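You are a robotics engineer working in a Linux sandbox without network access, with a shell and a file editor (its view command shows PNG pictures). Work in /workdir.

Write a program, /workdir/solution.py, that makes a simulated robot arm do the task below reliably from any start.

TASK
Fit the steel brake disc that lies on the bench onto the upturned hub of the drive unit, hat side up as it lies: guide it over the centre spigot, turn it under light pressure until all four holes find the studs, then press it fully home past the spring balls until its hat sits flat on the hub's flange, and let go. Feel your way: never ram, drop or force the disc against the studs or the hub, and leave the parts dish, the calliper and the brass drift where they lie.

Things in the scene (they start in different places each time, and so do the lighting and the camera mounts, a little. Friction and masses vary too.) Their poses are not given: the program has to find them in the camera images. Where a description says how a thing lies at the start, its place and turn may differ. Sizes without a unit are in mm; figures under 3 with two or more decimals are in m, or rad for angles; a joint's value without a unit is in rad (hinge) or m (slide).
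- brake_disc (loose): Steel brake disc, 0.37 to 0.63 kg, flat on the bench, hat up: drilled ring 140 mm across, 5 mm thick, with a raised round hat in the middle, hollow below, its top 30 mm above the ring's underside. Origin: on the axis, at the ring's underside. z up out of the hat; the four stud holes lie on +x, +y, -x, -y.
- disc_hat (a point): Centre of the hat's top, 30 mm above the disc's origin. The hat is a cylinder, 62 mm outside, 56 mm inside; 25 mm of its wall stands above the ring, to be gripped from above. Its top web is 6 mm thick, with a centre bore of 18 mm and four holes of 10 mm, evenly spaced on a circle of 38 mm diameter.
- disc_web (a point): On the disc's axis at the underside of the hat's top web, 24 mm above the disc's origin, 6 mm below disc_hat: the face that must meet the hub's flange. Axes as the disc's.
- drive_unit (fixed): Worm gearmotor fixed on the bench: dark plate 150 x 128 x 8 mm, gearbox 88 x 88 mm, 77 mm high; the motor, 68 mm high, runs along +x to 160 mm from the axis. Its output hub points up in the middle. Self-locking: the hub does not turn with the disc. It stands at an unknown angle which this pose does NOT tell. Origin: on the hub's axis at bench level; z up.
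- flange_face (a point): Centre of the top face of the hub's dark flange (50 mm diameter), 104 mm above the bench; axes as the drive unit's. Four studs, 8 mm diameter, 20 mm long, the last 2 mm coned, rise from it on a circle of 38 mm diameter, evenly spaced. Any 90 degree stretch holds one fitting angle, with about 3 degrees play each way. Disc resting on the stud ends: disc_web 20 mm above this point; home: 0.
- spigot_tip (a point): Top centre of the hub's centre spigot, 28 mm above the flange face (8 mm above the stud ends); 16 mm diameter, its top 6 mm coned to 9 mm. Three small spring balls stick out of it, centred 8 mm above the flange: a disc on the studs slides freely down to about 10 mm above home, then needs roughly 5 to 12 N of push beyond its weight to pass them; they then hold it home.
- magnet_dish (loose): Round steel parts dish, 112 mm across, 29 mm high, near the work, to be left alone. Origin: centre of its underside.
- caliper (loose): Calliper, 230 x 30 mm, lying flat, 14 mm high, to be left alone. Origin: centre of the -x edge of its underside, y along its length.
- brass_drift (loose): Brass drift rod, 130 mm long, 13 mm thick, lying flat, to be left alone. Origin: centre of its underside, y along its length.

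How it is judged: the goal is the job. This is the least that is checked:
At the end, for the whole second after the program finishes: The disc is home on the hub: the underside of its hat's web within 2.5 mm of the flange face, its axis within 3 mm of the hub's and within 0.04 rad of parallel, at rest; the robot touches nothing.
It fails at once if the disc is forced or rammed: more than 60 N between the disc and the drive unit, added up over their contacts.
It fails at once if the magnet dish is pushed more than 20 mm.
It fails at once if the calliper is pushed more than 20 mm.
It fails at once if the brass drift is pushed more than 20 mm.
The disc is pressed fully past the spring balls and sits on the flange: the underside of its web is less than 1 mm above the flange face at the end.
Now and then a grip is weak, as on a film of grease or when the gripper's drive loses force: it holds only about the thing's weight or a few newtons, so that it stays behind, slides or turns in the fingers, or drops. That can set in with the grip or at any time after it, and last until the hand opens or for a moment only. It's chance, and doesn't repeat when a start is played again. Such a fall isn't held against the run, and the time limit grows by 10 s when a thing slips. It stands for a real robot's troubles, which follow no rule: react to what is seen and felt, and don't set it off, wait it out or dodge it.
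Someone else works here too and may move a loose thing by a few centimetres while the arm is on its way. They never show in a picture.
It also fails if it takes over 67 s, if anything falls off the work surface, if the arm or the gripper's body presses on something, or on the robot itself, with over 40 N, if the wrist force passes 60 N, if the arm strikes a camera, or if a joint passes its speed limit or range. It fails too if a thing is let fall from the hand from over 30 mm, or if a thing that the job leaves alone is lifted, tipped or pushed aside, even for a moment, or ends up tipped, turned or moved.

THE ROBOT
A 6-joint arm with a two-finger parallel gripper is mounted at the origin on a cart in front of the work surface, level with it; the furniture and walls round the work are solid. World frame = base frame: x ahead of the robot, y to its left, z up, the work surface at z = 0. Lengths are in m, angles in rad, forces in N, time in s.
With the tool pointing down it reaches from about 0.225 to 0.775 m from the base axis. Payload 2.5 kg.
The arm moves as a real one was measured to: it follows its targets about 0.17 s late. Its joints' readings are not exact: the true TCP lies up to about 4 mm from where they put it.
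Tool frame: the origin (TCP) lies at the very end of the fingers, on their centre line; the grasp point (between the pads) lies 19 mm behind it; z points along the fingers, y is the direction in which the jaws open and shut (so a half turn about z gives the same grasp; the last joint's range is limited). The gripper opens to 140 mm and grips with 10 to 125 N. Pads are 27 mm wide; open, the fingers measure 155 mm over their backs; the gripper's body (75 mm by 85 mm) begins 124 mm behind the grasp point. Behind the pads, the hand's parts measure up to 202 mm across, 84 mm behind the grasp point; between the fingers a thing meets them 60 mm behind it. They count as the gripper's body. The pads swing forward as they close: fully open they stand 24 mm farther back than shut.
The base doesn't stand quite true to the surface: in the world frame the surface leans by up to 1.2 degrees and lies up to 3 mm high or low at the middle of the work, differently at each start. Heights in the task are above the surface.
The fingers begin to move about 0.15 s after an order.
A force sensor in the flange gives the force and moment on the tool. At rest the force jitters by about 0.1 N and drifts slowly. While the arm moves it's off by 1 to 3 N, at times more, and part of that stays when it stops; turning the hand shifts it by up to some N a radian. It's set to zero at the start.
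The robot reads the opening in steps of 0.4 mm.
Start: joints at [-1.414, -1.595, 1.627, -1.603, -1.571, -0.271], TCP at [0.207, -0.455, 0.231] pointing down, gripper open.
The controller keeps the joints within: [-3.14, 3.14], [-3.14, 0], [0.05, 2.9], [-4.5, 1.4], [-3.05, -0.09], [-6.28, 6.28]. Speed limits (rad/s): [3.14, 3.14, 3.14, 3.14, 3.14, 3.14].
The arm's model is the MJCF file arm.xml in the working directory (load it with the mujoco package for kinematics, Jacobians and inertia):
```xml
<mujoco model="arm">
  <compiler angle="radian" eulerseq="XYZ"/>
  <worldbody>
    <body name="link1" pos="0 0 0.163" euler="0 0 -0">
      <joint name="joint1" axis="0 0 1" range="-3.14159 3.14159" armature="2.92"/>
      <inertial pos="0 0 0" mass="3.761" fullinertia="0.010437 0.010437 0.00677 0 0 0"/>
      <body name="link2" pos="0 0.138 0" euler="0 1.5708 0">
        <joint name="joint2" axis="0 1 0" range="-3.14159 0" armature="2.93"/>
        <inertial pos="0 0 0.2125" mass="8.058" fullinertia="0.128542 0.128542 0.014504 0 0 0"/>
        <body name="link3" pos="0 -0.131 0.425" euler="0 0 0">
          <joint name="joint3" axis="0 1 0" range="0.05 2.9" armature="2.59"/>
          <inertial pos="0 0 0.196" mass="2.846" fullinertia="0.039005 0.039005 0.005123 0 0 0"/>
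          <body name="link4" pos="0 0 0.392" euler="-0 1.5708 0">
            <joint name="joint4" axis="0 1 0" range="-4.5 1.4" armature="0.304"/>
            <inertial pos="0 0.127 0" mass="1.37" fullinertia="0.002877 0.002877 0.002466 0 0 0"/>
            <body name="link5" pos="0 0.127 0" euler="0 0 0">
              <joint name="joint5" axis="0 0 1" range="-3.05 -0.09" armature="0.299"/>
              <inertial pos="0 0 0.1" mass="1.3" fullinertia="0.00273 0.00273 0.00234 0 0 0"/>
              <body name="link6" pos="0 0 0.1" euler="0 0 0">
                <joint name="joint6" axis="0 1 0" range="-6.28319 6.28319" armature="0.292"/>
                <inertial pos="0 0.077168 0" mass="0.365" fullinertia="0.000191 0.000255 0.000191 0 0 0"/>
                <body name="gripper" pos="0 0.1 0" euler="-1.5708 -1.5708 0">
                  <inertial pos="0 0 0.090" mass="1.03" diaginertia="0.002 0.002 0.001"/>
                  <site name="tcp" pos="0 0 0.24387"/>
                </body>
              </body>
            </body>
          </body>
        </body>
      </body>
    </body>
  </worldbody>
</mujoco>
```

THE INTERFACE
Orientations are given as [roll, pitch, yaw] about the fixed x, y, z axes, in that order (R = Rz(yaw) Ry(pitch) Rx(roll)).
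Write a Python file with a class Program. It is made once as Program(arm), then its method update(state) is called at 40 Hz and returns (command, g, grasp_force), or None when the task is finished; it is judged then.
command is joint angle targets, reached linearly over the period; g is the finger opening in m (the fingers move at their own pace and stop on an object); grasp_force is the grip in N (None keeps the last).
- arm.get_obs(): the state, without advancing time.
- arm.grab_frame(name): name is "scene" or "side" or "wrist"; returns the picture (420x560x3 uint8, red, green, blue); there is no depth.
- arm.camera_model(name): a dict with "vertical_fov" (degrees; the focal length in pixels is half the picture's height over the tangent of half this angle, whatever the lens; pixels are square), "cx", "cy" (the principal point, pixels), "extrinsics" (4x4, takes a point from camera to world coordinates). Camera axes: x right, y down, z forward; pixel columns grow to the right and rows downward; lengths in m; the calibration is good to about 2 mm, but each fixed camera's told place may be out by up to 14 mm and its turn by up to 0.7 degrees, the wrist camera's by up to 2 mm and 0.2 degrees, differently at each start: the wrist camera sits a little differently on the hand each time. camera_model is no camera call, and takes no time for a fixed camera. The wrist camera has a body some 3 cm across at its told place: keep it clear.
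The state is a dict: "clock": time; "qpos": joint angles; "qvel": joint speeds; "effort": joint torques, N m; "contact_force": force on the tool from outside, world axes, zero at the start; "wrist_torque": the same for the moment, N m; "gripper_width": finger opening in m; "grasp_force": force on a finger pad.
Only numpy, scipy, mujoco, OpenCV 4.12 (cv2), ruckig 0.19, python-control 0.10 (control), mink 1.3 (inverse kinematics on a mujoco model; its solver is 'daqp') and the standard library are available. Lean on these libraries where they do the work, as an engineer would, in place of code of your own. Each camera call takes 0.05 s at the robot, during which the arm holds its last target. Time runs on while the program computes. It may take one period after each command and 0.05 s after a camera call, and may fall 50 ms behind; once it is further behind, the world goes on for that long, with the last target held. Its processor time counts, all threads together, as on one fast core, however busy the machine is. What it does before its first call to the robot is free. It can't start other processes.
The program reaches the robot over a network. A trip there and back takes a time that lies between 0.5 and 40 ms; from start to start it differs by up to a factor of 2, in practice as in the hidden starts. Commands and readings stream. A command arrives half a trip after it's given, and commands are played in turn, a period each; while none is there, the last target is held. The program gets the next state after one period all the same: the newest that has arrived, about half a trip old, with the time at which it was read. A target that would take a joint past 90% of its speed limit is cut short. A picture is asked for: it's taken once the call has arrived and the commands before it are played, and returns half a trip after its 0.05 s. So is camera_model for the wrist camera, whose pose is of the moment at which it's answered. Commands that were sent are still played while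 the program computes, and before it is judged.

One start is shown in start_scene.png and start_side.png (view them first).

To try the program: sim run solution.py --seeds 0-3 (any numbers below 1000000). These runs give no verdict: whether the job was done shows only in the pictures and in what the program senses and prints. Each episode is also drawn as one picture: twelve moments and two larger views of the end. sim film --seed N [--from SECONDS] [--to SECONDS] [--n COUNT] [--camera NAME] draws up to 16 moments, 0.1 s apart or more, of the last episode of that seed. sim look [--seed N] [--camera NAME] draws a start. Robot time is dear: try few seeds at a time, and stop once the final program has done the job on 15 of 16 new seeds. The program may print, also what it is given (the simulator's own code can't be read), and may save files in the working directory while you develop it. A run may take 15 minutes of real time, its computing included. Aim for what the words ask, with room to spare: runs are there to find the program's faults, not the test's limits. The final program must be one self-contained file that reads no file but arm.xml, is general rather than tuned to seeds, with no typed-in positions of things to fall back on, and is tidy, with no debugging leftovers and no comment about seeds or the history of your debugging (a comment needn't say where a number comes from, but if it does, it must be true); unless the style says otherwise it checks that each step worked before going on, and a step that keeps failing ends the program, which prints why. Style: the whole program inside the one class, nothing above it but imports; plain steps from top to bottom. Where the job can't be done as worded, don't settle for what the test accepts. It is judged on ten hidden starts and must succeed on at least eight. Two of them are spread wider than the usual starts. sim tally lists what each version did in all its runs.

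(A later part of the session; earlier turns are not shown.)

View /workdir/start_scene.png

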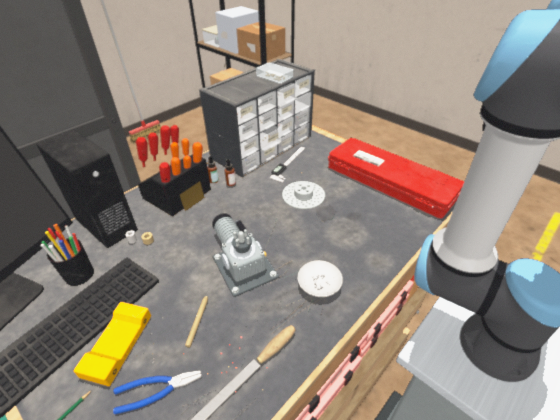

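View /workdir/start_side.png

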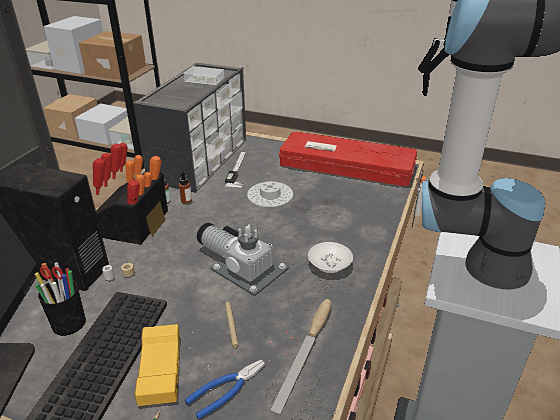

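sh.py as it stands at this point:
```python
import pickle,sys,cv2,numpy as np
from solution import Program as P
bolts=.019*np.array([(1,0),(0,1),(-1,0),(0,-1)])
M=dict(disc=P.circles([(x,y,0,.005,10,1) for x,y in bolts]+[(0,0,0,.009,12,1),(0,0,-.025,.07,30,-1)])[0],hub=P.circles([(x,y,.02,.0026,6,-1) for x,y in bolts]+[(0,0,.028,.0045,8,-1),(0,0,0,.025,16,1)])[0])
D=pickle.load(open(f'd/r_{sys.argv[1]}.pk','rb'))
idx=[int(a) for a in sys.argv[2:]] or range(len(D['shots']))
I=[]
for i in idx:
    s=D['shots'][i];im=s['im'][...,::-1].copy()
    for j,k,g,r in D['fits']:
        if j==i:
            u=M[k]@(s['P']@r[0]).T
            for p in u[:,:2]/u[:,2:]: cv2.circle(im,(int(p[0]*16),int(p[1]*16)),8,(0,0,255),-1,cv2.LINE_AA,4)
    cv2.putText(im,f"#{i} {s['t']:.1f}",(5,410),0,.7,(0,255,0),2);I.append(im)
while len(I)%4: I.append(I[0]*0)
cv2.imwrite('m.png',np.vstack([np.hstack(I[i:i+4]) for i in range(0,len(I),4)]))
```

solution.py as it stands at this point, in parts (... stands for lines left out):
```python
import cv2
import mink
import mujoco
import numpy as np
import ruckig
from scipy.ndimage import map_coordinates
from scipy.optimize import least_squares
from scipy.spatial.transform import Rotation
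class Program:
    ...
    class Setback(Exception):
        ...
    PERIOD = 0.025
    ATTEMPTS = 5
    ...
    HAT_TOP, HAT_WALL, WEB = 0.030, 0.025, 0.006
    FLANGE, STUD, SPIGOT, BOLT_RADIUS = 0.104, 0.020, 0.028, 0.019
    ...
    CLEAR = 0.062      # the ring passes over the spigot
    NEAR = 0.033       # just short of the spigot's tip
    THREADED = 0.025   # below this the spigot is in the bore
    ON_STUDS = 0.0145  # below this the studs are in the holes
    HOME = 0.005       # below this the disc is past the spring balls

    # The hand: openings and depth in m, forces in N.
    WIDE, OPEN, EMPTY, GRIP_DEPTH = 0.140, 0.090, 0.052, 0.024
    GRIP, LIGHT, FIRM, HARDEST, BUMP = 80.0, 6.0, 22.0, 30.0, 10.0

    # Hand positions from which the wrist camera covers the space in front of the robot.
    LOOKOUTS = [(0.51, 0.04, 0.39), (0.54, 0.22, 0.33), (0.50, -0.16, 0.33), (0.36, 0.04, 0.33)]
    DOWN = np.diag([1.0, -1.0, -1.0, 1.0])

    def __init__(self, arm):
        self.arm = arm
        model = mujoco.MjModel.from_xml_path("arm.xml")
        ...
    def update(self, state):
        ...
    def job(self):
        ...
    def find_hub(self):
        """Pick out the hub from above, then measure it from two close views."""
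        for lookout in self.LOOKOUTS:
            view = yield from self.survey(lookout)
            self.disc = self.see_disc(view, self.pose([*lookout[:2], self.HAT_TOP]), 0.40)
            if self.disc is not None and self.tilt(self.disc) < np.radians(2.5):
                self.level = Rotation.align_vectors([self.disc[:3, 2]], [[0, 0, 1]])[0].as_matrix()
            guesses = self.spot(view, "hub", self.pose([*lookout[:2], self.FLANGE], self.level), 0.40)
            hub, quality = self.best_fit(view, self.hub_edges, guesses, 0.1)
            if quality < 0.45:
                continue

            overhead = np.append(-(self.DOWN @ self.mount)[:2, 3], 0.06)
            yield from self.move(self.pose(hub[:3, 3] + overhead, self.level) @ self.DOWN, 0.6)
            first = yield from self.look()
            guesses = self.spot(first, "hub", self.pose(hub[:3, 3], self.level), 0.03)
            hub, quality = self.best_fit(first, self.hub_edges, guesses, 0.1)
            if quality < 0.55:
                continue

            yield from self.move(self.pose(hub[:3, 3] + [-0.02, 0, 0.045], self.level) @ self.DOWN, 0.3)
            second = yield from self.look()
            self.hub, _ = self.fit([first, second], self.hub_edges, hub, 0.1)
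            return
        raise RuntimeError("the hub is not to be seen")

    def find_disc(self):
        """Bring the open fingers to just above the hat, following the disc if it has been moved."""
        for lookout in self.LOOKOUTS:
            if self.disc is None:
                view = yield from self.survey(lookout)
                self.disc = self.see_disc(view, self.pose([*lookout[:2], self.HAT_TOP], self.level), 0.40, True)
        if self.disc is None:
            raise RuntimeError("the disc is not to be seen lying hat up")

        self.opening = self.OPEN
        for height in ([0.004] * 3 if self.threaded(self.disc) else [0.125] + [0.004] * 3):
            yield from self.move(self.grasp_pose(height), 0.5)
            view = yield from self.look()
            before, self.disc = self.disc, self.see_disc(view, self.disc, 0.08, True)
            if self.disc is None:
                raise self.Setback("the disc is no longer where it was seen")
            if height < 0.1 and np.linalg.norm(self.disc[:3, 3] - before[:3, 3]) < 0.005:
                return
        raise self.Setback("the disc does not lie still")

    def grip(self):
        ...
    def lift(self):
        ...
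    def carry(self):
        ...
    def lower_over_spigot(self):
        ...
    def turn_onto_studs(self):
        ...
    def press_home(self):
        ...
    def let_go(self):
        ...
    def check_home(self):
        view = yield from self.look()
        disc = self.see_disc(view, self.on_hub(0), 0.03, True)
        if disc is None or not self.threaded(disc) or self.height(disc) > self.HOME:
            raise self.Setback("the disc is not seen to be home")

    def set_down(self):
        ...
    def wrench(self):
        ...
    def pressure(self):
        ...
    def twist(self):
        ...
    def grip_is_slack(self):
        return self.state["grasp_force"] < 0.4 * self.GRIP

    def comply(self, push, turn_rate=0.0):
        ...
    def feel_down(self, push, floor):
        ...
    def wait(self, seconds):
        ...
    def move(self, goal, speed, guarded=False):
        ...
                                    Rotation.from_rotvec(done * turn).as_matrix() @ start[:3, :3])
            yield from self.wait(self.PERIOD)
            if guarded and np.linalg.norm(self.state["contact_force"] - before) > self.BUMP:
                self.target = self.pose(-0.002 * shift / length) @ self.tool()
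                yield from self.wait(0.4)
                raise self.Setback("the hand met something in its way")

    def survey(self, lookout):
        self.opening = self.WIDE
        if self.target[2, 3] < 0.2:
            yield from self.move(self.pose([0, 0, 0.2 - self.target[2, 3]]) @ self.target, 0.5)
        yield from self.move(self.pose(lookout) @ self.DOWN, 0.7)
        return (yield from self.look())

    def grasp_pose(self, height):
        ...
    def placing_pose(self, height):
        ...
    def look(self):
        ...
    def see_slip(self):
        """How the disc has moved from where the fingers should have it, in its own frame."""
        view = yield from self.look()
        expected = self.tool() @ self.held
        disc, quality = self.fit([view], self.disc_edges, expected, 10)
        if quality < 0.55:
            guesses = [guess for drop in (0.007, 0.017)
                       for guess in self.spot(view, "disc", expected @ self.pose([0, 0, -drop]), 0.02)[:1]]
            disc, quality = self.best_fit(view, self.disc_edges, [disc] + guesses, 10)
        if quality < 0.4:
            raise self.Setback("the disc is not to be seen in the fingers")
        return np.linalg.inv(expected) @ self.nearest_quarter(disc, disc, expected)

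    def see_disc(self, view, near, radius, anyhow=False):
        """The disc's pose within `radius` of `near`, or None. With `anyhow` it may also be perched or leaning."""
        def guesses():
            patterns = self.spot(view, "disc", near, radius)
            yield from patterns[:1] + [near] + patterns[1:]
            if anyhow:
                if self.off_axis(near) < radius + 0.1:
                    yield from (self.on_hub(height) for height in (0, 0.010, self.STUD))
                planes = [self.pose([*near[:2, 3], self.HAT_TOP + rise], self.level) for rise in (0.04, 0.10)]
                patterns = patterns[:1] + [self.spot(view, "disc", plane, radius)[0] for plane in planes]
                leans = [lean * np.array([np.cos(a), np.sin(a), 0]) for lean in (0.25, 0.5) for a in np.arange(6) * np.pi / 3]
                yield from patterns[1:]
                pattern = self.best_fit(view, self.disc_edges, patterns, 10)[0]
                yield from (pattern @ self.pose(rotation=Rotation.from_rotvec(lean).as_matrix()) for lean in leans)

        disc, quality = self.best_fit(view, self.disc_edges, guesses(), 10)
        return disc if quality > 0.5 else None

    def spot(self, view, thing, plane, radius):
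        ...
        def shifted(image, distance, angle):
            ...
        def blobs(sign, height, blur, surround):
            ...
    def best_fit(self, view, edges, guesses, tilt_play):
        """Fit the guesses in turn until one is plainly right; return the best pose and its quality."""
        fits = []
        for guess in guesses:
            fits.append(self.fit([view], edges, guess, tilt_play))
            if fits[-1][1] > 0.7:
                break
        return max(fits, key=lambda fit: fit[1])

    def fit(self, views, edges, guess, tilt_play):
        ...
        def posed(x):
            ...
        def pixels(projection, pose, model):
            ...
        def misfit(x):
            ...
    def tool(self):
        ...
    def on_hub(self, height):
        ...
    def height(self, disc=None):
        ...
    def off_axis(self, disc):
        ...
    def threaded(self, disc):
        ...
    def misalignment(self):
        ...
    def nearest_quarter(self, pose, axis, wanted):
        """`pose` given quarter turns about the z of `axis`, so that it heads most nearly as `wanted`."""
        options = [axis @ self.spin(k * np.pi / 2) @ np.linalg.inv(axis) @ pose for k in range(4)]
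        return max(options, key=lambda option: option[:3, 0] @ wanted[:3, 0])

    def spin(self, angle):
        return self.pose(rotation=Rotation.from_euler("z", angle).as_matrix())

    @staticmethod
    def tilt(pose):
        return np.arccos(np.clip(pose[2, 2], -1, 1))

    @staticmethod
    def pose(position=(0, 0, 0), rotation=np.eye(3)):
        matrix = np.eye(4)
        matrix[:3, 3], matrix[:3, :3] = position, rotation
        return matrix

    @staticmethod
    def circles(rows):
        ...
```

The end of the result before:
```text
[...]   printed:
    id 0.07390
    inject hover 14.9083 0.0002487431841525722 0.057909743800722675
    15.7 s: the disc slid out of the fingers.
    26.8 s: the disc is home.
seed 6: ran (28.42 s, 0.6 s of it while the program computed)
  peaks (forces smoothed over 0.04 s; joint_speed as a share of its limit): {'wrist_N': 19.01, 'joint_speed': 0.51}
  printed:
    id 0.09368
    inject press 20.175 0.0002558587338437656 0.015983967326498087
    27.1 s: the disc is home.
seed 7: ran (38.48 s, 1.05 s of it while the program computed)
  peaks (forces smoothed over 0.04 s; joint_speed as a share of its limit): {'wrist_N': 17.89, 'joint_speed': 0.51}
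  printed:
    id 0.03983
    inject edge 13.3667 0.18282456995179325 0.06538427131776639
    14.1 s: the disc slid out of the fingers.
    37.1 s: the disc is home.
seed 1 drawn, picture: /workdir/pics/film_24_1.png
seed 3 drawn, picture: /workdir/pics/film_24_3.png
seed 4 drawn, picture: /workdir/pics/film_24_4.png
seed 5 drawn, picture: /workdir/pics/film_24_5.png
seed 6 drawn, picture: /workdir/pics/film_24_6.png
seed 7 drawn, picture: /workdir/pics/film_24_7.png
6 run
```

```bash
cd /workdir; python - <<'E'
import pickle,numpy as np
np.set_printoptions(precision=1,suppress=True)
D=pickle.load(open('d/r_0.09497.pk','rb'))
for st,tg,tl,op,z in D['log'][::2]:
    t=st['clock']
    if 10.3<t<11.4 or 18.1<t<19.6 or 25<t<26.5: print(round(t,2),op,round(st['gripper_width']*1e3,1),round(st['grasp_force'],1),st['contact_force'],tl[:3,3]*1e3)
E
python sh.py 0.03983
```

View /workdir/pics/film_24_7.png

```text
10.32 0.09 89.9 0.0 [1.6 1.8 0.3] [ 528.6 -143.8    4.5]
10.38 0.09 89.9 0.0 [1.6 2.  0.1] [ 528.6 -143.8    4.3]
10.43 0.09 89.9 0.0 [1.6 2.  0.3] [ 528.6 -143.8    4.2]
10.47 0.0 89.9 0.0 [1.5 1.9 0. ] [ 528.6 -143.8    4.2]
10.53 0.0 89.9 0.0 [1.1 1.9 0.1] [ 528.6 -143.8    4.1]
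10.57 0.0 89.9 0.0 [1.4 1.8 0.3] [ 528.6 -143.8    4.1]
10.62 0.0 89.9 0.0 [1.5 1.8 0.2] [ 528.6 -143.8    4.1]
10.68 0.0 80.0 0.0 [1.5 1.9 0. ] [ 528.6 -143.8    4.1]
10.72 0.0 67.5 0.0 [ 1.6  1.7 -0.2] [ 528.6 -143.8    4.1]
10.78 0.0 58.0 81.1 [2.3 1.6 4.3] [ 529.1 -144.1    4.8]
10.82 0.0 58.0 81.8 [1.2 2.4 9.8] [ 529.3 -144.1    4.9]
10.88 0.0 58.0 81.8 [ 1.4  2.4 10. ] [ 529.3 -144.1    4.9]
10.93 0.0 58.0 81.8 [ 1.4  2.2 10.2] [ 529.3 -144.1    4.9]
10.97 0.0 58.0 81.8 [ 1.6  2.2 10.6] [ 529.3 -144.1    4.9]
11.03 0.0 58.0 81.8 [ 1.8  2.5 10.2] [ 529.3 -144.1    4.9]
11.07 0.0 58.0 81.8 [ 1.6  2.1 10.1] [ 529.3 -144.1    4.9]
11.12 0.0 58.0 81.8 [ 1.7  2.4 10.2] [ 529.2 -144.1    4.9]
11.18 0.0 58.0 81.8 [ 1.6  2.2 10.1] [ 529.3 -144.1    4.9]
11.22 0.0 58.0 81.8 [ 1.4  2.1 10.1] [ 529.3 -144.1    4.9]
11.28 0.0 58.0 80.0 [ 1.3  2.4 10.1] [ 529.3 -144.1    4.9]
11.32 0.0 58.0 80.0 [ 1.9  2.  10.2] [ 529.3 -144.1    4.9]
11.38 0.0 58.0 80.0 [2.4 2.2 9.3] [ 529.3 -144.1    4.9]
18.11 0.09 89.9 0.0 [1.6 2.2 0.1] [ 529.1 -142.1    4.8]
18.16 0.09 89.9 0.0 [1.4 1.6 0.1] [ 529.1 -142.2    4.6]
18.21 0.09 89.9 0.0 [ 1.2  2.  -0.1] [ 529.1 -142.2    4.4]
18.26 0.09 89.9 0.0 [1.7 1.8 0.2] [ 529.1 -142.2    4.3]
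18.31 0.0 89.9 0.0 [1.5 1.5 0.3] [ 529.1 -142.2    4.3]
18.36 0.0 89.9 0.0 [1.3 2.  0.1] [ 529.1 -142.2    4.2]
18.41 0.0 89.9 0.0 [1.4 1.5 0.4] [ 529.1 -142.2    4.2]
18.46 0.0 89.9 0.0 [1.2 1.4 0.7] [ 529.1 -142.2    4.2]
18.51 0.0 80.0 0.0 [1.3 1.5 0.1] [ 529.1 -142.2    4.2]
18.56 0.0 67.5 0.0 [ 1.3  1.4 -0.2] [ 529.1 -142.2    4.2]
18.61 0.0 58.0 81.1 [2.4 1.8 4.3] [ 529.6 -142.5    4.9]
18.66 0.0 58.0 81.9 [1.5 2.3 9.9] [ 529.8 -142.5    5. ]
18.71 0.0 58.0 81.8 [1.3 2.1 9.9] [ 529.8 -142.5    5. ]
18.76 0.0 58.0 81.8 [1.5 1.9 9.9] [ 529.8 -142.5    5. ]
18.81 0.0 58.0 81.8 [1.6 1.6 8.7] [ 529.8 -142.5    4.9]
18.86 0.0 59.5 48.7 [1.4 1.5 0.6] [ 529.7 -142.5    4.9]
18.91 0.0 60.2 34.1 [2.6 1.2 2.9] [ 529.5 -142.4    4.6]
18.96 0.0 60.2 32.2 [2.5 1.3 3.6] [ 529.5 -142.3    4.6]
19.01 0.0 60.2 31.9 [2.1 1.3 4. ] [ 529.5 -142.4    4.6]
19.06 0.0 60.2 31.9 [2.1 1.7 3.8] [ 529.5 -142.4    4.6]
19.11 0.09 60.2 31.9 [1.8 1.2 3.8] [ 529.5 -142.4    4.6]
19.16 0.09 60.2 31.9 [2.2 1.5 3.8] [ 529.5 -142.3    4.6]
19.21 0.09 60.2 31.9 [2.1 1.5 3.6] [ 529.5 -142.4    4.6]
19.26 0.09 60.2 31.9 [2.  1.1 3.6] [ 529.5 -142.3    4.6]
19.31 0.09 70.1 0.0 [1.9 1.6 0.1] [ 529.2 -142.2    4.3]
19.36 0.09 82.6 0.0 [1.4 2.  0.1] [ 529.1 -142.2    4.2]
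19.41 0.09 89.5 0.0 [1.8 2.  0.1] [ 529.1 -142.2    4.2]
19.46 0.09 89.9 0.0 [1.9 1.9 0.1] [ 529.1 -142.2    4.2]
19.51 0.09 89.9 0.0 [1.8 1.8 0.1] [ 529.1 -142.2    4.2]
19.56 0.09 89.9 0.0 [ 1.6  1.7 -0. ] [ 529.1 -142.2    4.2]
25.02 0.0 73.8 0.0 [1.6 1.9 0. ] [ 530.3 -140.7    4.2]
25.07 0.0 61.7 6.7 [-2.9 -6.1  7.9] [ 530.2 -141.     4.3]
25.12 0.0 58.0 81.6 [1.3 2.3 7.2] [ 530.9 -141.1    5. ]
25.17 0.0 58.0 81.8 [1.5 2.5 9.9] [ 530.9 -141.1    5. ]
25.22 0.0 58.0 81.8 [1.7 2.8 9.6] [ 530.9 -141.1    5. ]
25.27 0.0 58.0 81.8 [ 1.9  2.2 10. ] [ 530.9 -141.1    5. ]
25.32 0.0 58.0 81.8 [2.  2.6 9.9] [ 530.9 -141.1    5. ]
25.37 0.0 58.0 81.8 [1.5 2.3 9.8] [ 530.9 -141.1    5. ]
25.42 0.0 58.0 81.8 [1.3 2.6 9.7] [ 530.9 -141.1    5. ]
25.47 0.0 58.0 81.8 [1.5 2.5 9.8] [ 530.9 -141.1    5. ]
25.52 0.0 58.0 81.8 [1.5 2.6 9.9] [ 530.9 -141.1    5. ]
25.57 0.0 58.0 81.8 [1.6 2.5 9.9] [ 530.9 -141.1    5. ]
25.62 0.0 58.0 81.8 [1.7 2.8 9.7] [ 530.9 -141.1    5. ]
25.67 0.0 58.0 81.8 [1.9 2.5 9.9] [ 530.9 -141.1    5. ]
25.72 0.0 58.0 81.7 [2.9 2.1 6.2] [ 530.9 -141.1    5. ]
25.77 0.0 58.0 81.0 [ 2.4  2.  -1. ] [ 530.7 -141.     5.2]
25.82 0.0 58.0 80.7 [ 0.9  2.5 -5.5] [ 530.1 -140.6    5.6]
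25.87 0.0 58.0 80.7 [ 1.3  2.6 -5.4] [ 529.9 -140.5    7.3]
25.92 0.0 58.0 80.7 [ 1.6  2.1 -4.9] [ 530.  -140.5    9.8]
25.97 0.0 58.0 80.7 [ 1.7  2.1 -4. ] [ 530.2 -140.5   12.6]
26.02 0.0 58.0 80.7 [ 1.4  1.8 -4.1] [ 530.3 -140.6   14.9]
26.07 0.0 58.0 80.7 [ 1.8  1.6 -4.1] [ 530.4 -140.6   16.5]
26.12 0.0 58.0 80.7 [ 1.5  1.5 -4.6] [ 530.4 -140.6   17.5]
26.17 0.0 58.0 80.7 [ 1.1  1.9 -4.6] [ 530.4 -140.6   18.1]
26.22 0.0 58.0 80.7 [ 1.4  1.9 -4.7] [ 530.4 -140.6   18.4]
26.27 0.0 58.0 80.7 [ 1.4  1.8 -4.7] [ 530.3 -140.6   18.6]
26.32 0.0 58.0 80.7 [ 1.5  1.8 -4.7] [ 530.3 -140.6   18.7]
26.37 0.0 58.0 80.7 [ 1.4  2.  -4.8] [ 530.3 -140.6   18.8]
```

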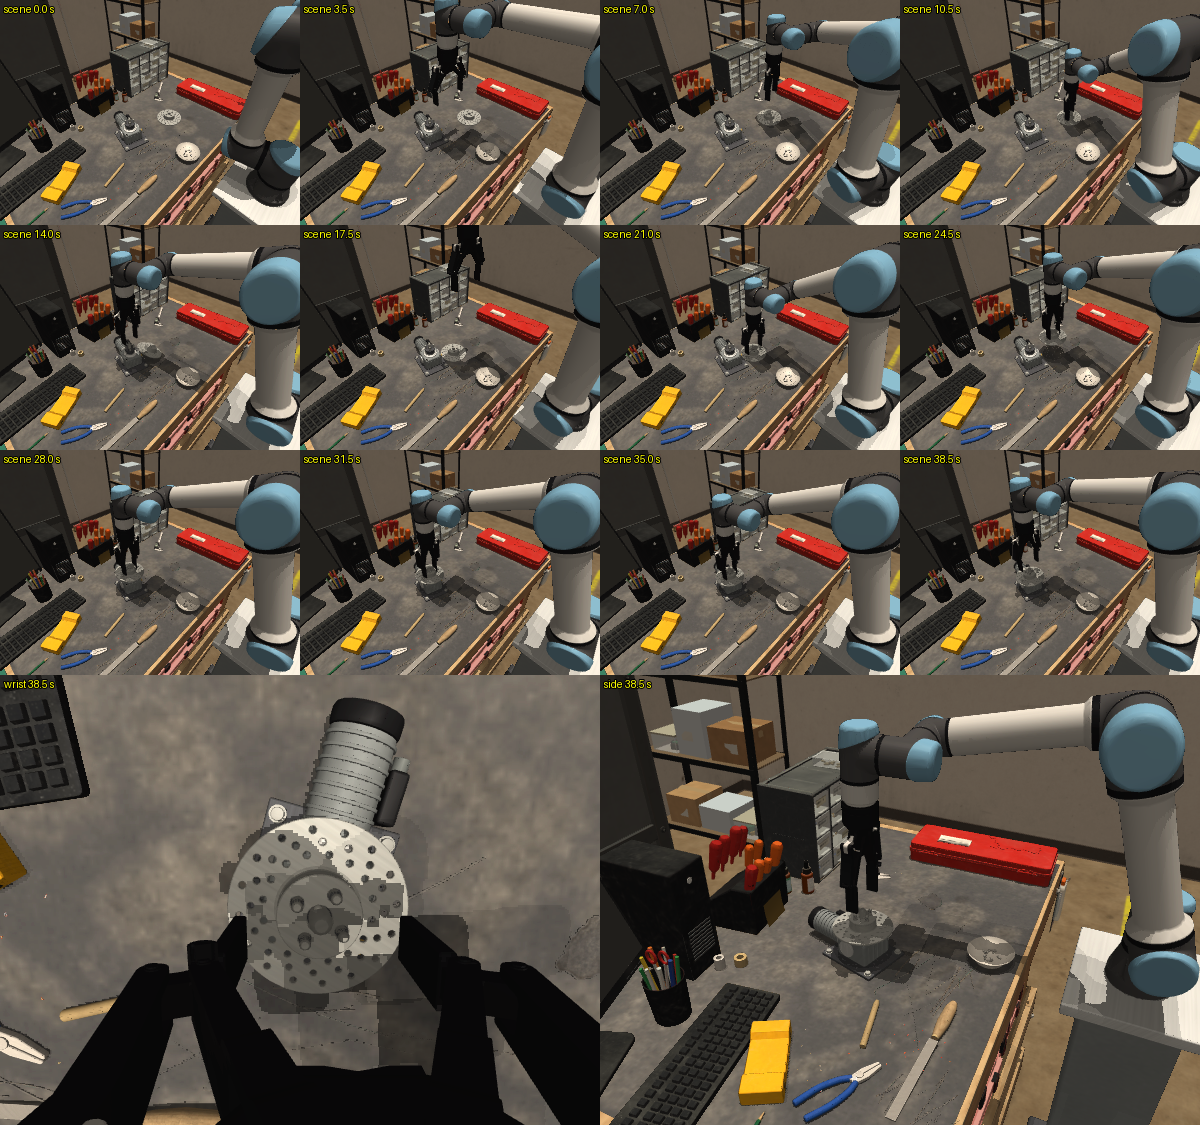

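```bash
cd /workdir; python - <<'E'
s=open('solution.py').read()
def rep(a,b):
    global s
    assert s.count(a)==1,a
    s=s.replace(a,b)
rep("< 0.4 * self.GRIP","< 0.75 * self.GRIP")
rep("""        for height in ([0.004] * 3 if self.threaded(self.disc) else [0.125] + [0.004] * 3):
""","""        far = np.linalg.norm(self.disc[:3, 3] - self.target[:3, 3]) > 0.08
        for height in ([0.125] if far else []) + [0.004] * 3:
""")
rep("if height < 0.1 and","if height < 0.01 and")
open('solution.py','w').write(s)
s=open('injB.py').read()
s=s.replace(s.split('\n')[1],"MODES={'0.08264':(.15,.5),'0.07390':(.125,.5),'0.09368':(.10,.5),'0.03983':(.06,.5)}").replace(s.split('\n')[7].strip(),"if h>.055 and o<mode:")
open('injC.py','w').write(s)
import pickle,glob
for f in glob.glob('d/r_*'):
    D=pickle.load(open(f,'rb'));T=D.get('tr')
    if T is not None: print(f,T[:,10].min().round(1),[round(r[1],2) for j,k,g,r in D['fits'] if j==0],round(max(r[1] for j,k,g,r in D['fits'] if j==len(D['shots'])-1),2))
E
python mkdev.py injC.py; sim run dev.py --seeds 4-7
```

```text
d/r_0.07390.pk 0.0 [np.float64(1.0), np.float64(0.82)] 0.74
d/r_0.06780.pk 80.5 [np.float64(0.96), np.float64(0.85)] 0.74
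d/r_0.05799.pk 78.2 [np.float64(1.0), np.float64(0.81)] 0.71
d/r_0.03983.pk 0.0 [np.float64(1.0), np.float64(0.85)] 0.71
d/r_0.05991.pk 80.1 [np.float64(0.97), np.float64(0.87)] 0.76
d/r_0.09368.pk 80.0 [np.float64(1.0), np.float64(0.93)] 0.71
d/r_0.09497.pk 80.0 [np.float64(1.0), np.float64(0.8)] 0.69
d/r_0.07230.pk 79.4 [np.float64(1.0), np.float64(0.81)] 0.69
d/r_0.04283.pk 80.4 [np.float64(1.0), np.float64(0.81)] 0.72
d/r_0.05289.pk 0.0 [np.float64(0.95), np.float64(0.83)] 0.63
d/r_0.08264.pk 0.0 [np.float64(1.0), np.float64(0.84)] 0.7
d/r_0.06463.pk 80.3 [np.float64(1.0), np.float64(0.95)] 0.73
seed 4: ran (27.86 s, 5.26 s of it while the program computed)
  peaks (forces smoothed over 0.04 s; joint_speed as a share of its limit): {'wrist_N': 20.2, 'joint_speed': 0.51}
  printed:
    id 0.08264
    inject 0.15 13.5083 0.14276515480699634 0.06158286770656641
    14.3 s: the disc slid out of the fingers.
    25.3 s: giving up: the disc is not to be seen lying hat up.
seed 5: ran (47.87 s, 5.36 s of it while the program computed)
  peaks (forces smoothed over 0.04 s; joint_speed as a share of its limit): {'wrist_N': 19.04, 'joint_speed': 0.62}
  printed:
    id 0.07390
    inject 0.125 13.5833 0.12214876698121228 0.06429021712047779
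    14.3 s: the disc slid out of the fingers.
    46.5 s: the disc is home.
seed 6: ran (45.44 s, 4.28 s of it while the program computed)
  peaks (forces smoothed over 0.04 s; joint_speed as a share of its limit): {'wrist_N': 19.1, 'joint_speed': 0.51}
  printed:
    id 0.09368
    inject 0.1 13.8 0.09279315408604119 0.06309701781895485
    14.6 s: the disc is not to be seen in the fingers.
    14.7 s: while setting it down, the disc slid out of the fingers.
    44.1 s: the disc is home.
seed 7: ran (29.59 s, 1.62 s of it while the program computed)
  peaks (forces smoothed over 0.04 s; joint_speed as a share of its limit): {'wrist_N': 21.49, 'joint_speed': 0.51}
  printed:
    id 0.03983
    inject 0.06 13.8583 0.055840797793952006 0.06289456634892818
    14.5 s: the disc is not to be seen in the fingers.
    14.6 s: while setting it down, the disc slid out of the fingers.
    28.2 s: the disc is home.
seed 4 drawn, picture: /workdir/pics/film_28_4.png
seed 5 drawn, picture: /workdir/pics/film_28_5.png
seed 6 drawn, picture: /workdir/pics/film_28_6.png
seed 7 drawn, picture: /workdir/pics/film_28_7.png
4 run
```

```bash
cd /workdir; python - <<'E'
import pickle,cv2,numpy as np
rows=[]
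for a in ['0.08264','0.07390','0.09368']:
    D=pickle.load(open(f'd/r_{a}.pk','rb'));I=[]
    idx=[i for i,s in enumerate(D['shots']) if s['t']>15][:4]
    for i in idx:
        s=D['shots'][i];I.append(s['im'][...,::-1]);F=[r for j,k,g,r in D['fits'] if j==i];b=max(F,key=lambda r:r[1])
        print(a,i,round(s['t'],1),len(F),round(b[1],2),b[0][:3,3].round(3),np.degrees(np.arccos(b[0][2,2])).round(1),D['hub'][:3,3].round(3))
    rows.append(np.hstack(I))
cv2.imwrite('m.png',np.vstack(rows))
E
```

View /workdir/m.png

```text
0.08264 6 17.1 24 0.29 [ 0.753  0.437 -0.007] 15.9 [0.642 0.231 0.101]
0.08264 7 19.7 24 0.27 [0.746 0.601 0.009] 3.1 [0.642 0.231 0.101]
0.08264 8 22.6 24 0.21 [ 0.627  0.188 -0.029] 26.7 [0.642 0.231 0.101]
0.08264 9 25.4 24 0.23 [0.468 0.395 0.008] 45.8 [0.642 0.231 0.101]
0.07390 6 17.1 24 0.39 [0.473 0.241 0.044] 32.8 [0.505 0.23  0.102]
0.07390 7 19.8 24 0.28 [0.705 0.568 0.033] 1.9 [0.505 0.23  0.102]
0.07390 8 22.9 24 0.34 [0.455 0.267 0.008] 2.4 [0.505 0.23  0.102]
0.07390 9 25.6 24 0.94 [0.488 0.212 0.126] 37.5 [0.505 0.23  0.102]
0.09368 7 17.4 24 0.26 [ 0.753  0.438 -0.004] 15.3 [0.51  0.121 0.106]
0.09368 8 20.1 24 0.27 [0.702 0.57  0.028] 2.5 [0.51  0.121 0.106]
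0.09368 9 23.0 24 0.9 [0.509 0.095 0.128] 44.3 [0.51  0.121 0.106]
0.09368 10 25.7 1 0.97 [0.509 0.094 0.128] 44.6 [0.51  0.121 0.106]
```

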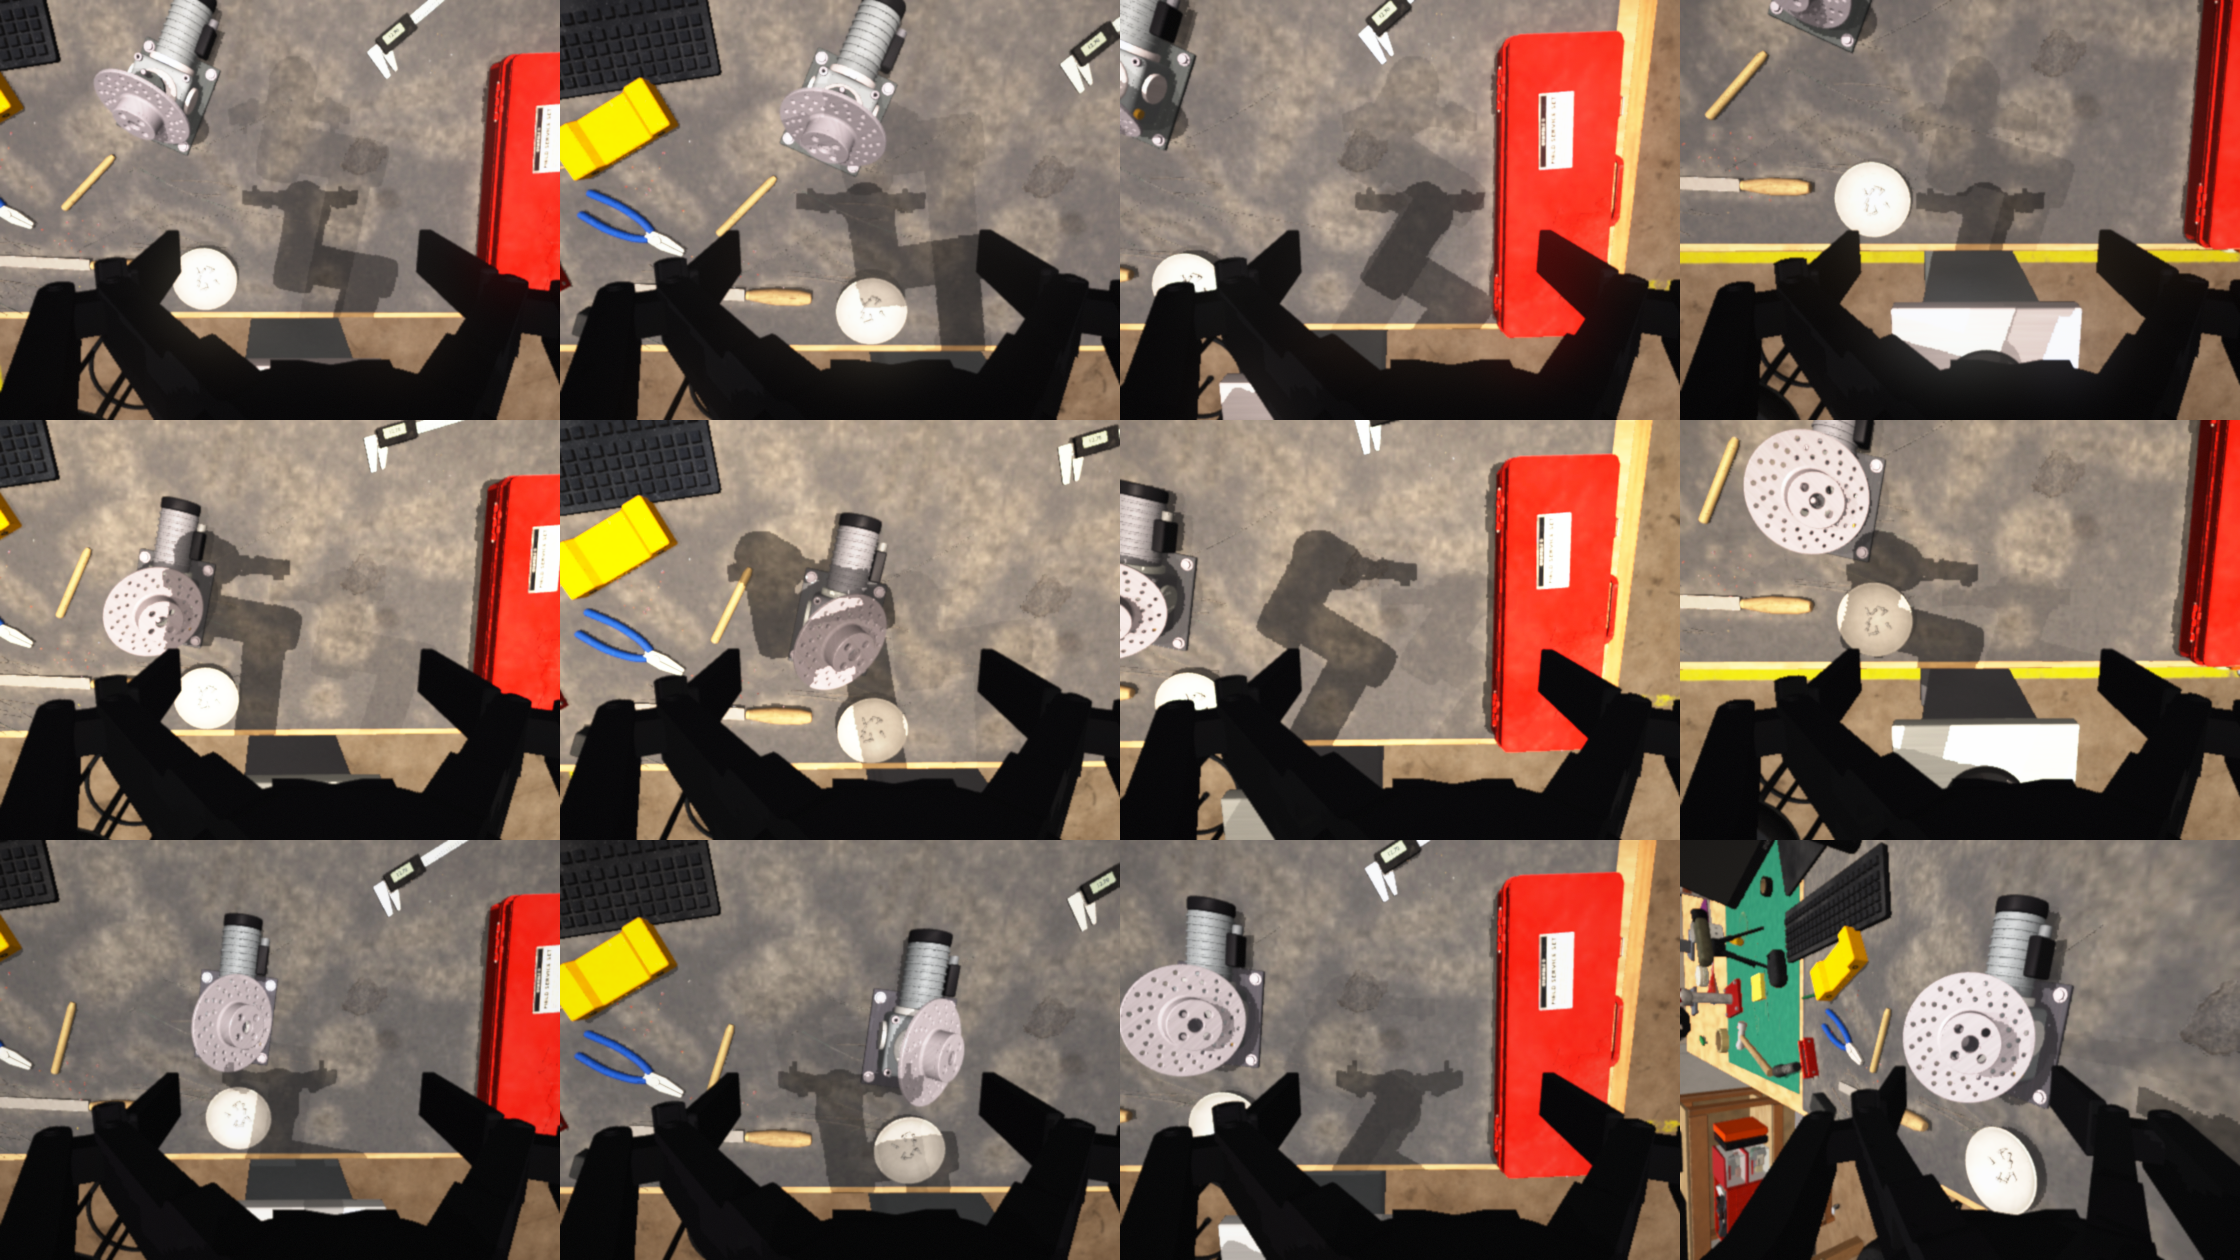

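```bash
cd /workdir; python - <<'E'
s=open('solution.py').read()
def rep(a,b):
    global s
    assert s.count(a)==1,a
    s=s.replace(a,b)
def between(a,b,new):
    global s
    i=s.index(a);j=s.index(b,i);s=s[:i]+new+s[j:]
between("    def see_disc","    def spot",'''    def see_disc(self, view, near, radius):
        """The disc's pose within `radius` of `near`, or None. After a fall it may be on the hub or lean on it."""
        def guesses():
            yield from self.spot(view, "disc", near, radius) + [near]
            if self.hub is not None and self.off_axis(near) < radius + 0.1:
                yield from (self.on_hub(height) for height in (0, 0.010, self.STUD))
                for lean in [np.eye(4)] + self.leans(0.7, 8) + self.leans(0.35, 6):
                    yield self.spot(view, "disc", self.hub @ lean @ self.pose([0, 0, 0.03]), 0.11)[0]

        disc, quality = self.best_fit(view, self.disc_edges, guesses(), 10)
        if quality < self.SURE:
            nudged = [disc] + [disc @ lean for lean in self.leans(0.2, 6)]
            disc, quality = self.best_fit(view, self.disc_edges, nudged, 10)
        return disc if quality > self.PLAUSIBLE else None

''')
rep("if fits[-1][1] > 0.7:","if fits[-1][1] > self.SURE:")
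rep("""    # Hand positions from""","""    # Shares of a part's outline that must be found in a picture.
    SURE, PLAUSIBLE = 0.65, 0.5

    # Hand positions from""")
rep("if quality < 0.45:","if quality < self.PLAUSIBLE:")
rep("""            if quality < 0.55:
                continue""","""            if quality < self.PLAUSIBLE:
                continue""")
rep("""        if quality < 0.55:
            guesses""","""        if quality < self.SURE:
            guesses""")
rep("if quality < 0.4:","if quality < 0.8 * self.PLAUSIBLE:")
rep("view = yield from self.survey(lookout)\n            self.disc = self.see_disc(view, self.pose([*lookout[:2], self.HAT_TOP]), 0.40)","view = yield from self.survey(self.pose(lookout))\n            self.disc = self.see_disc(view, self.pose([*lookout[:2], self.HAT_TOP]), 0.40)")
between("        for lookout in self.LOOKOUTS:\n            if self.disc is None:","        if self.disc is None:\n            raise Run",'''        overhead = [self.pose(lookout) for lookout in self.LOOKOUTS]
        to_base = np.arctan2(-self.hub[1, 3], -self.hub[0, 3])
        slanted = [self.pose(self.hub[:3, 3]) @ self.lean(0.55, to_base + side) @ self.pose([0, 0, 0.16])
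                   for side in (1.2, 0.0, -1.2)]
        for lookout in overhead[:1] + slanted + overhead[1:]:
            if self.disc is None:
                view = yield from self.survey(lookout)
                self.disc = self.see_disc(view, self.pose([*lookout[:2, 3], self.HAT_TOP], self.level), 0.40)
''')
rep("self.see_disc(view, self.disc, 0.08, True)","self.see_disc(view, self.disc, 0.08)")
rep("self.on_hub(0), 0.03, True)","self.on_hub(0), 0.03)")
rep("""    def survey(self, lookout):
""","""    def survey(self, lookout):
        \"\"\"Rise clear of the work and take a picture, the fingers pointing down the z axis of `lookout`.\"\"\"
""")
rep("self.move(self.pose(lookout) @ self.DOWN, 0.7)","self.move(lookout @ self.DOWN, 0.7)")
rep('''    @staticmethod
    def tilt(''','''    def lean(self, angle, bearing):
        return self.pose(rotation=Rotation.from_rotvec([-angle * np.sin(bearing), angle * np.cos(bearing), 0]).as_matrix())

    def leans(self, angle, count):
        return [self.lean(angle, 2 * np.pi * k / count) for k in range(count)]

    @staticmethod
    def tilt(''')
open('solution.py','w').write(s)
E
cat > off.py <<'E'
import pickle,numpy as np,time
from solution import Program as P
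p=P.__new__(P)
bolts=.019*np.array([(1,0),(0,1),(-1,0),(0,-1)])
p.disc_edges=p.circles([(x,y,0,.005,20,1) for x,y in bolts]+[(0,0,0,.009,32,1),(0,0,-.025,.07,90,-1)])
for a in ['0.08264','0.07390','0.09368']:
    D=pickle.load(open(f'd/r_{a}.pk','rb'));p.hub=D['hub'];p.level=np.eye(3)
    for s in [s for s in D['shots'] if s['t']>15][:4]:
        t=time.time();d=p.see_disc((s['im'].astype('f4'),s['P']),p.pose([*s['tool'][:2,3],.03]),.4)
        print(a,round(time.time()-t,2),None if d is None else (d[:3,3].round(3),np.degrees(p.tilt(d)).round(1)))
E
python off.py; python mkdev.py injC.py; sim run dev.py --seeds 4,5
```

```text
0.08264 1.23 None
0.08264 1.22 None
0.08264 1.27 None
0.08264 1.22 None
0.07390 0.7 (array([0.487, 0.213, 0.125]), np.float64(37.2))
0.07390 1.19 (array([0.487, 0.211, 0.13 ]), np.float64(37.6))
0.07390 1.27 None
0.07390 0.68 (array([0.488, 0.212, 0.126]), np.float64(37.5))
0.09368 0.76 (array([0.508, 0.094, 0.125]), np.float64(43.4))
0.09368 1.27 None
0.09368 0.78 (array([0.509, 0.095, 0.128]), np.float64(44.3))
0.09368 0.79 (array([0.509, 0.094, 0.128]), np.float64(44.6))
seed 4: ran (42.45 s, 9.14 s of it while the program computed)
  peaks (forces smoothed over 0.04 s; joint_speed as a share of its limit): {'wrist_N': 20.04, 'joint_speed': 0.54}
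  printed:
    id 0.08264
    11.8 s: the grip gave way as the disc was lifted.
    inject 0.15 19.7917 0.1427973096936179 0.061581240387926416
    20.5 s: the disc slid out of the fingers.
    39.7 s: giving up: the disc is not to be seen lying hat up.
seed 5: ran (39.0 s, 1.29 s of it while the program computed)
  peaks (forces smoothed over 0.04 s; joint_speed as a share of its limit): {'wrist_N': 18.68, 'joint_speed': 0.62}
  printed:
    id 0.07390
    inject 0.125 13.5917 0.12215409464533782 0.06428814370256906
    14.3 s: the disc slid out of the fingers.
    37.6 s: the disc is home.
seed 4 drawn, picture: /workdir/pics/film_30_4.png
seed 5 drawn, picture: /workdir/pics/film_30_5.png
2 run
```

```bash
cd /workdir; python - <<'E'
import pickle,numpy as np
np.set_printoptions(precision=3,suppress=True)
D=pickle.load(open('d/r_0.08264.pk','rb'))
for j,k,g,r in D['fits']:
    if j==5: print(round(r[1],2),(np.linalg.inv(D['shots'][5]['tool'])@r[0])[:3,2:].T.ravel())
print(D['tr'][:60:5,[0,4,9,10]])
for i,s in enumerate(D['shots']):
    b=max([r for j,k,g,r in D['fits'] if j==i],key=lambda r:r[1]);print(i,round(s['t'],1),round(b[1],2),b[0][:3,3],b[0][:3,2])
E
python sh.py 0.08264 5 10 11 12 13 14 15 16
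```

View /workdir/pics/film_30_4.png

```text
0.89 [ 0.   -0.   -1.    0.   -0.   -0.01]
[[10.942  8.602 58.353 81.458]
 [11.067  7.679 58.353 81.482]
 [11.192 -4.911 57.986 80.616]
 [11.317 -4.574 57.619 80.557]
 [11.442 -3.56  56.885 80.5  ]
 [11.567 -3.929 56.885 80.479]
 [11.692 -4.03  56.885 80.471]
 [11.9   -4.487 56.885 80.497]
 [17.383  9.272 58.353 81.471]
 [17.508  1.41  58.353 80.798]
 [17.633 -7.094 57.986 80.854]
 [17.758 -5.759 57.986 80.842]]
0 2.1 1.0 [0.511 0.015 0.028] [0.014 0.001 1.   ]
1 4.3 0.98 [0.642 0.231 0.1  ] [0.015 0.001 1.   ]
2 5.4 0.95 [0.642 0.231 0.101] [0.015 0.001 1.   ]
3 6.9 0.97 [0.512 0.015 0.03 ] [ 0.019 -0.001  1.   ]
4 8.2 0.91 [0.513 0.015 0.03 ] [0.02  0.002 1.   ]
5 11.8 0.89 [0.513 0.015 0.03 ] [0.02  0.002 1.   ]
6 14.6 0.9 [0.512 0.015 0.03 ] [0.021 0.003 1.   ]
7 18.2 0.86 [0.512 0.015 0.044] [ 0.022 -0.001  1.   ]
8 23.4 0.28 [0.72  0.459 0.01 ] [ 0.028 -0.046  0.999]
9 26.1 0.34 [0.729 0.517 0.034] [-0.038  0.029  0.999]
10 28.8 0.32 [ 0.703  0.639 -0.039] [ 0.001 -0.185  0.983]
11 31.4 0.34 [ 0.868  0.337 -0.017] [-0.049  0.063  0.997]
12 34.0 0.3 [0.745 0.6   0.01 ] [0.103 0.001 0.995]
13 37.0 0.2 [0.607 0.116 0.177] [0.182 0.402 0.897]
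14 39.8 0.21 [0.365 0.353 0.028] [0.333 0.037 0.942]
Traceback (most recent call last):
  File "/workdir/sh.py", line 9, in <module>
    s=D['shots'][i];im=s['im'][...,::-1].copy()
      ~~~~~~~~~~^^^
IndexError: list index out of range
```

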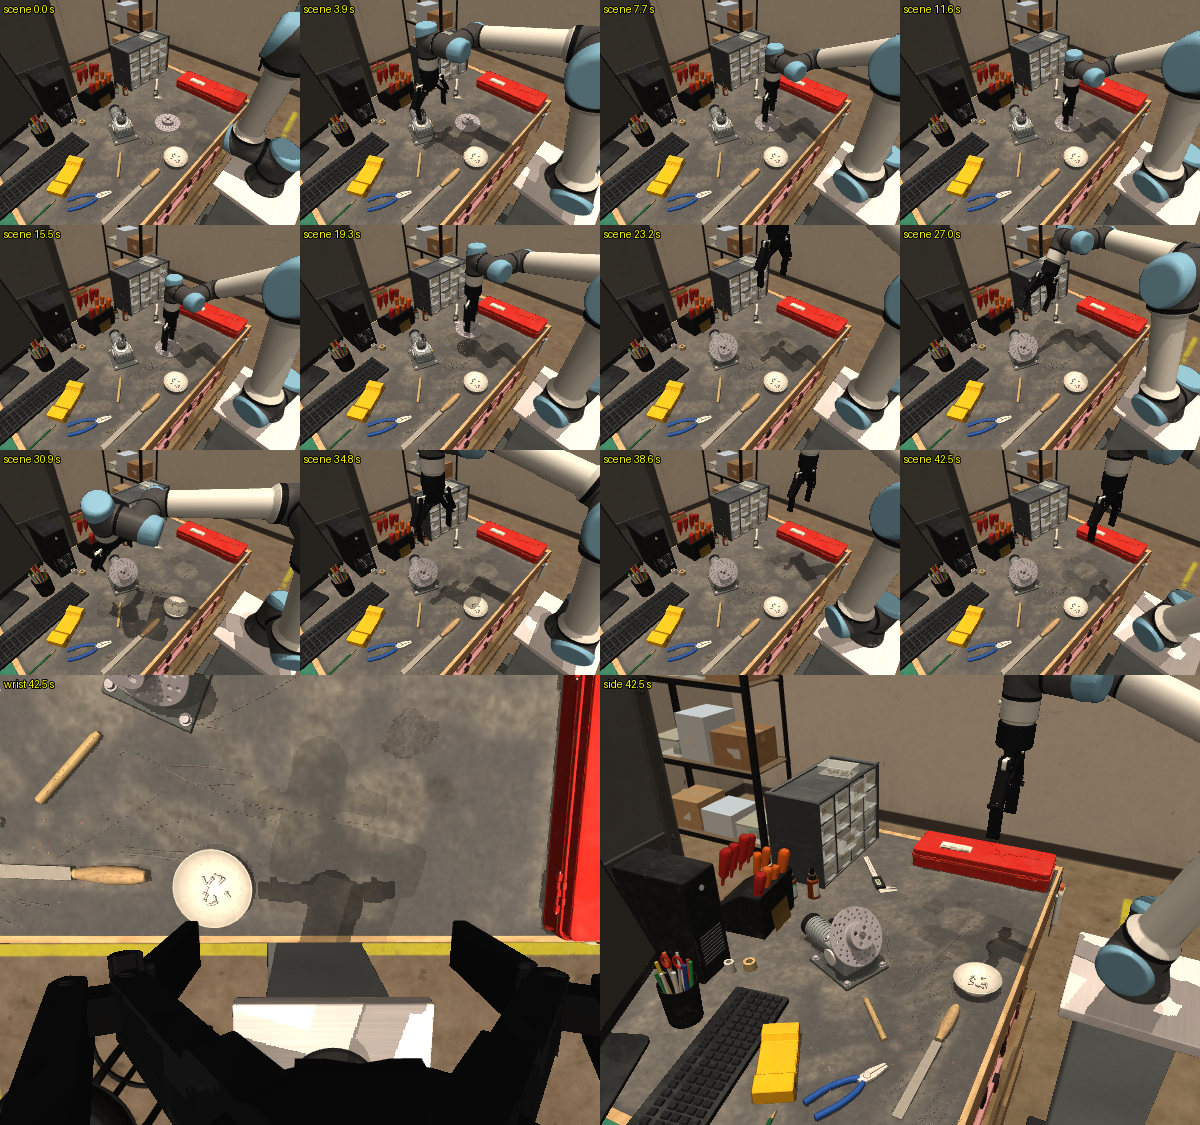

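```bash
cd /workdir; sed -i 's/self.leans(0.7, 8) + self.leans(0.35, 6)/self.leans(0.7, 8) + self.leans(1.0, 10) + self.leans(0.35, 6)/' solution.py; sed -i "s/\['0.08264','0.07390','0.09368'\]/['0.08264']/; s/s\['t'\]>15\]\[:4\]/s['t']>20]/" off.py; python off.py; python sh.py 0.08264 8 9 10 11
```

View /workdir/m.png

```text
0.08264 1.87 None
0.08264 1.83 None
0.08264 1.7 None
0.08264 1.76 (array([0.594, 0.246, 0.112]), np.float64(56.6))
0.08264 1.86 None
0.08264 1.76 None
0.08264 1.73 None
```

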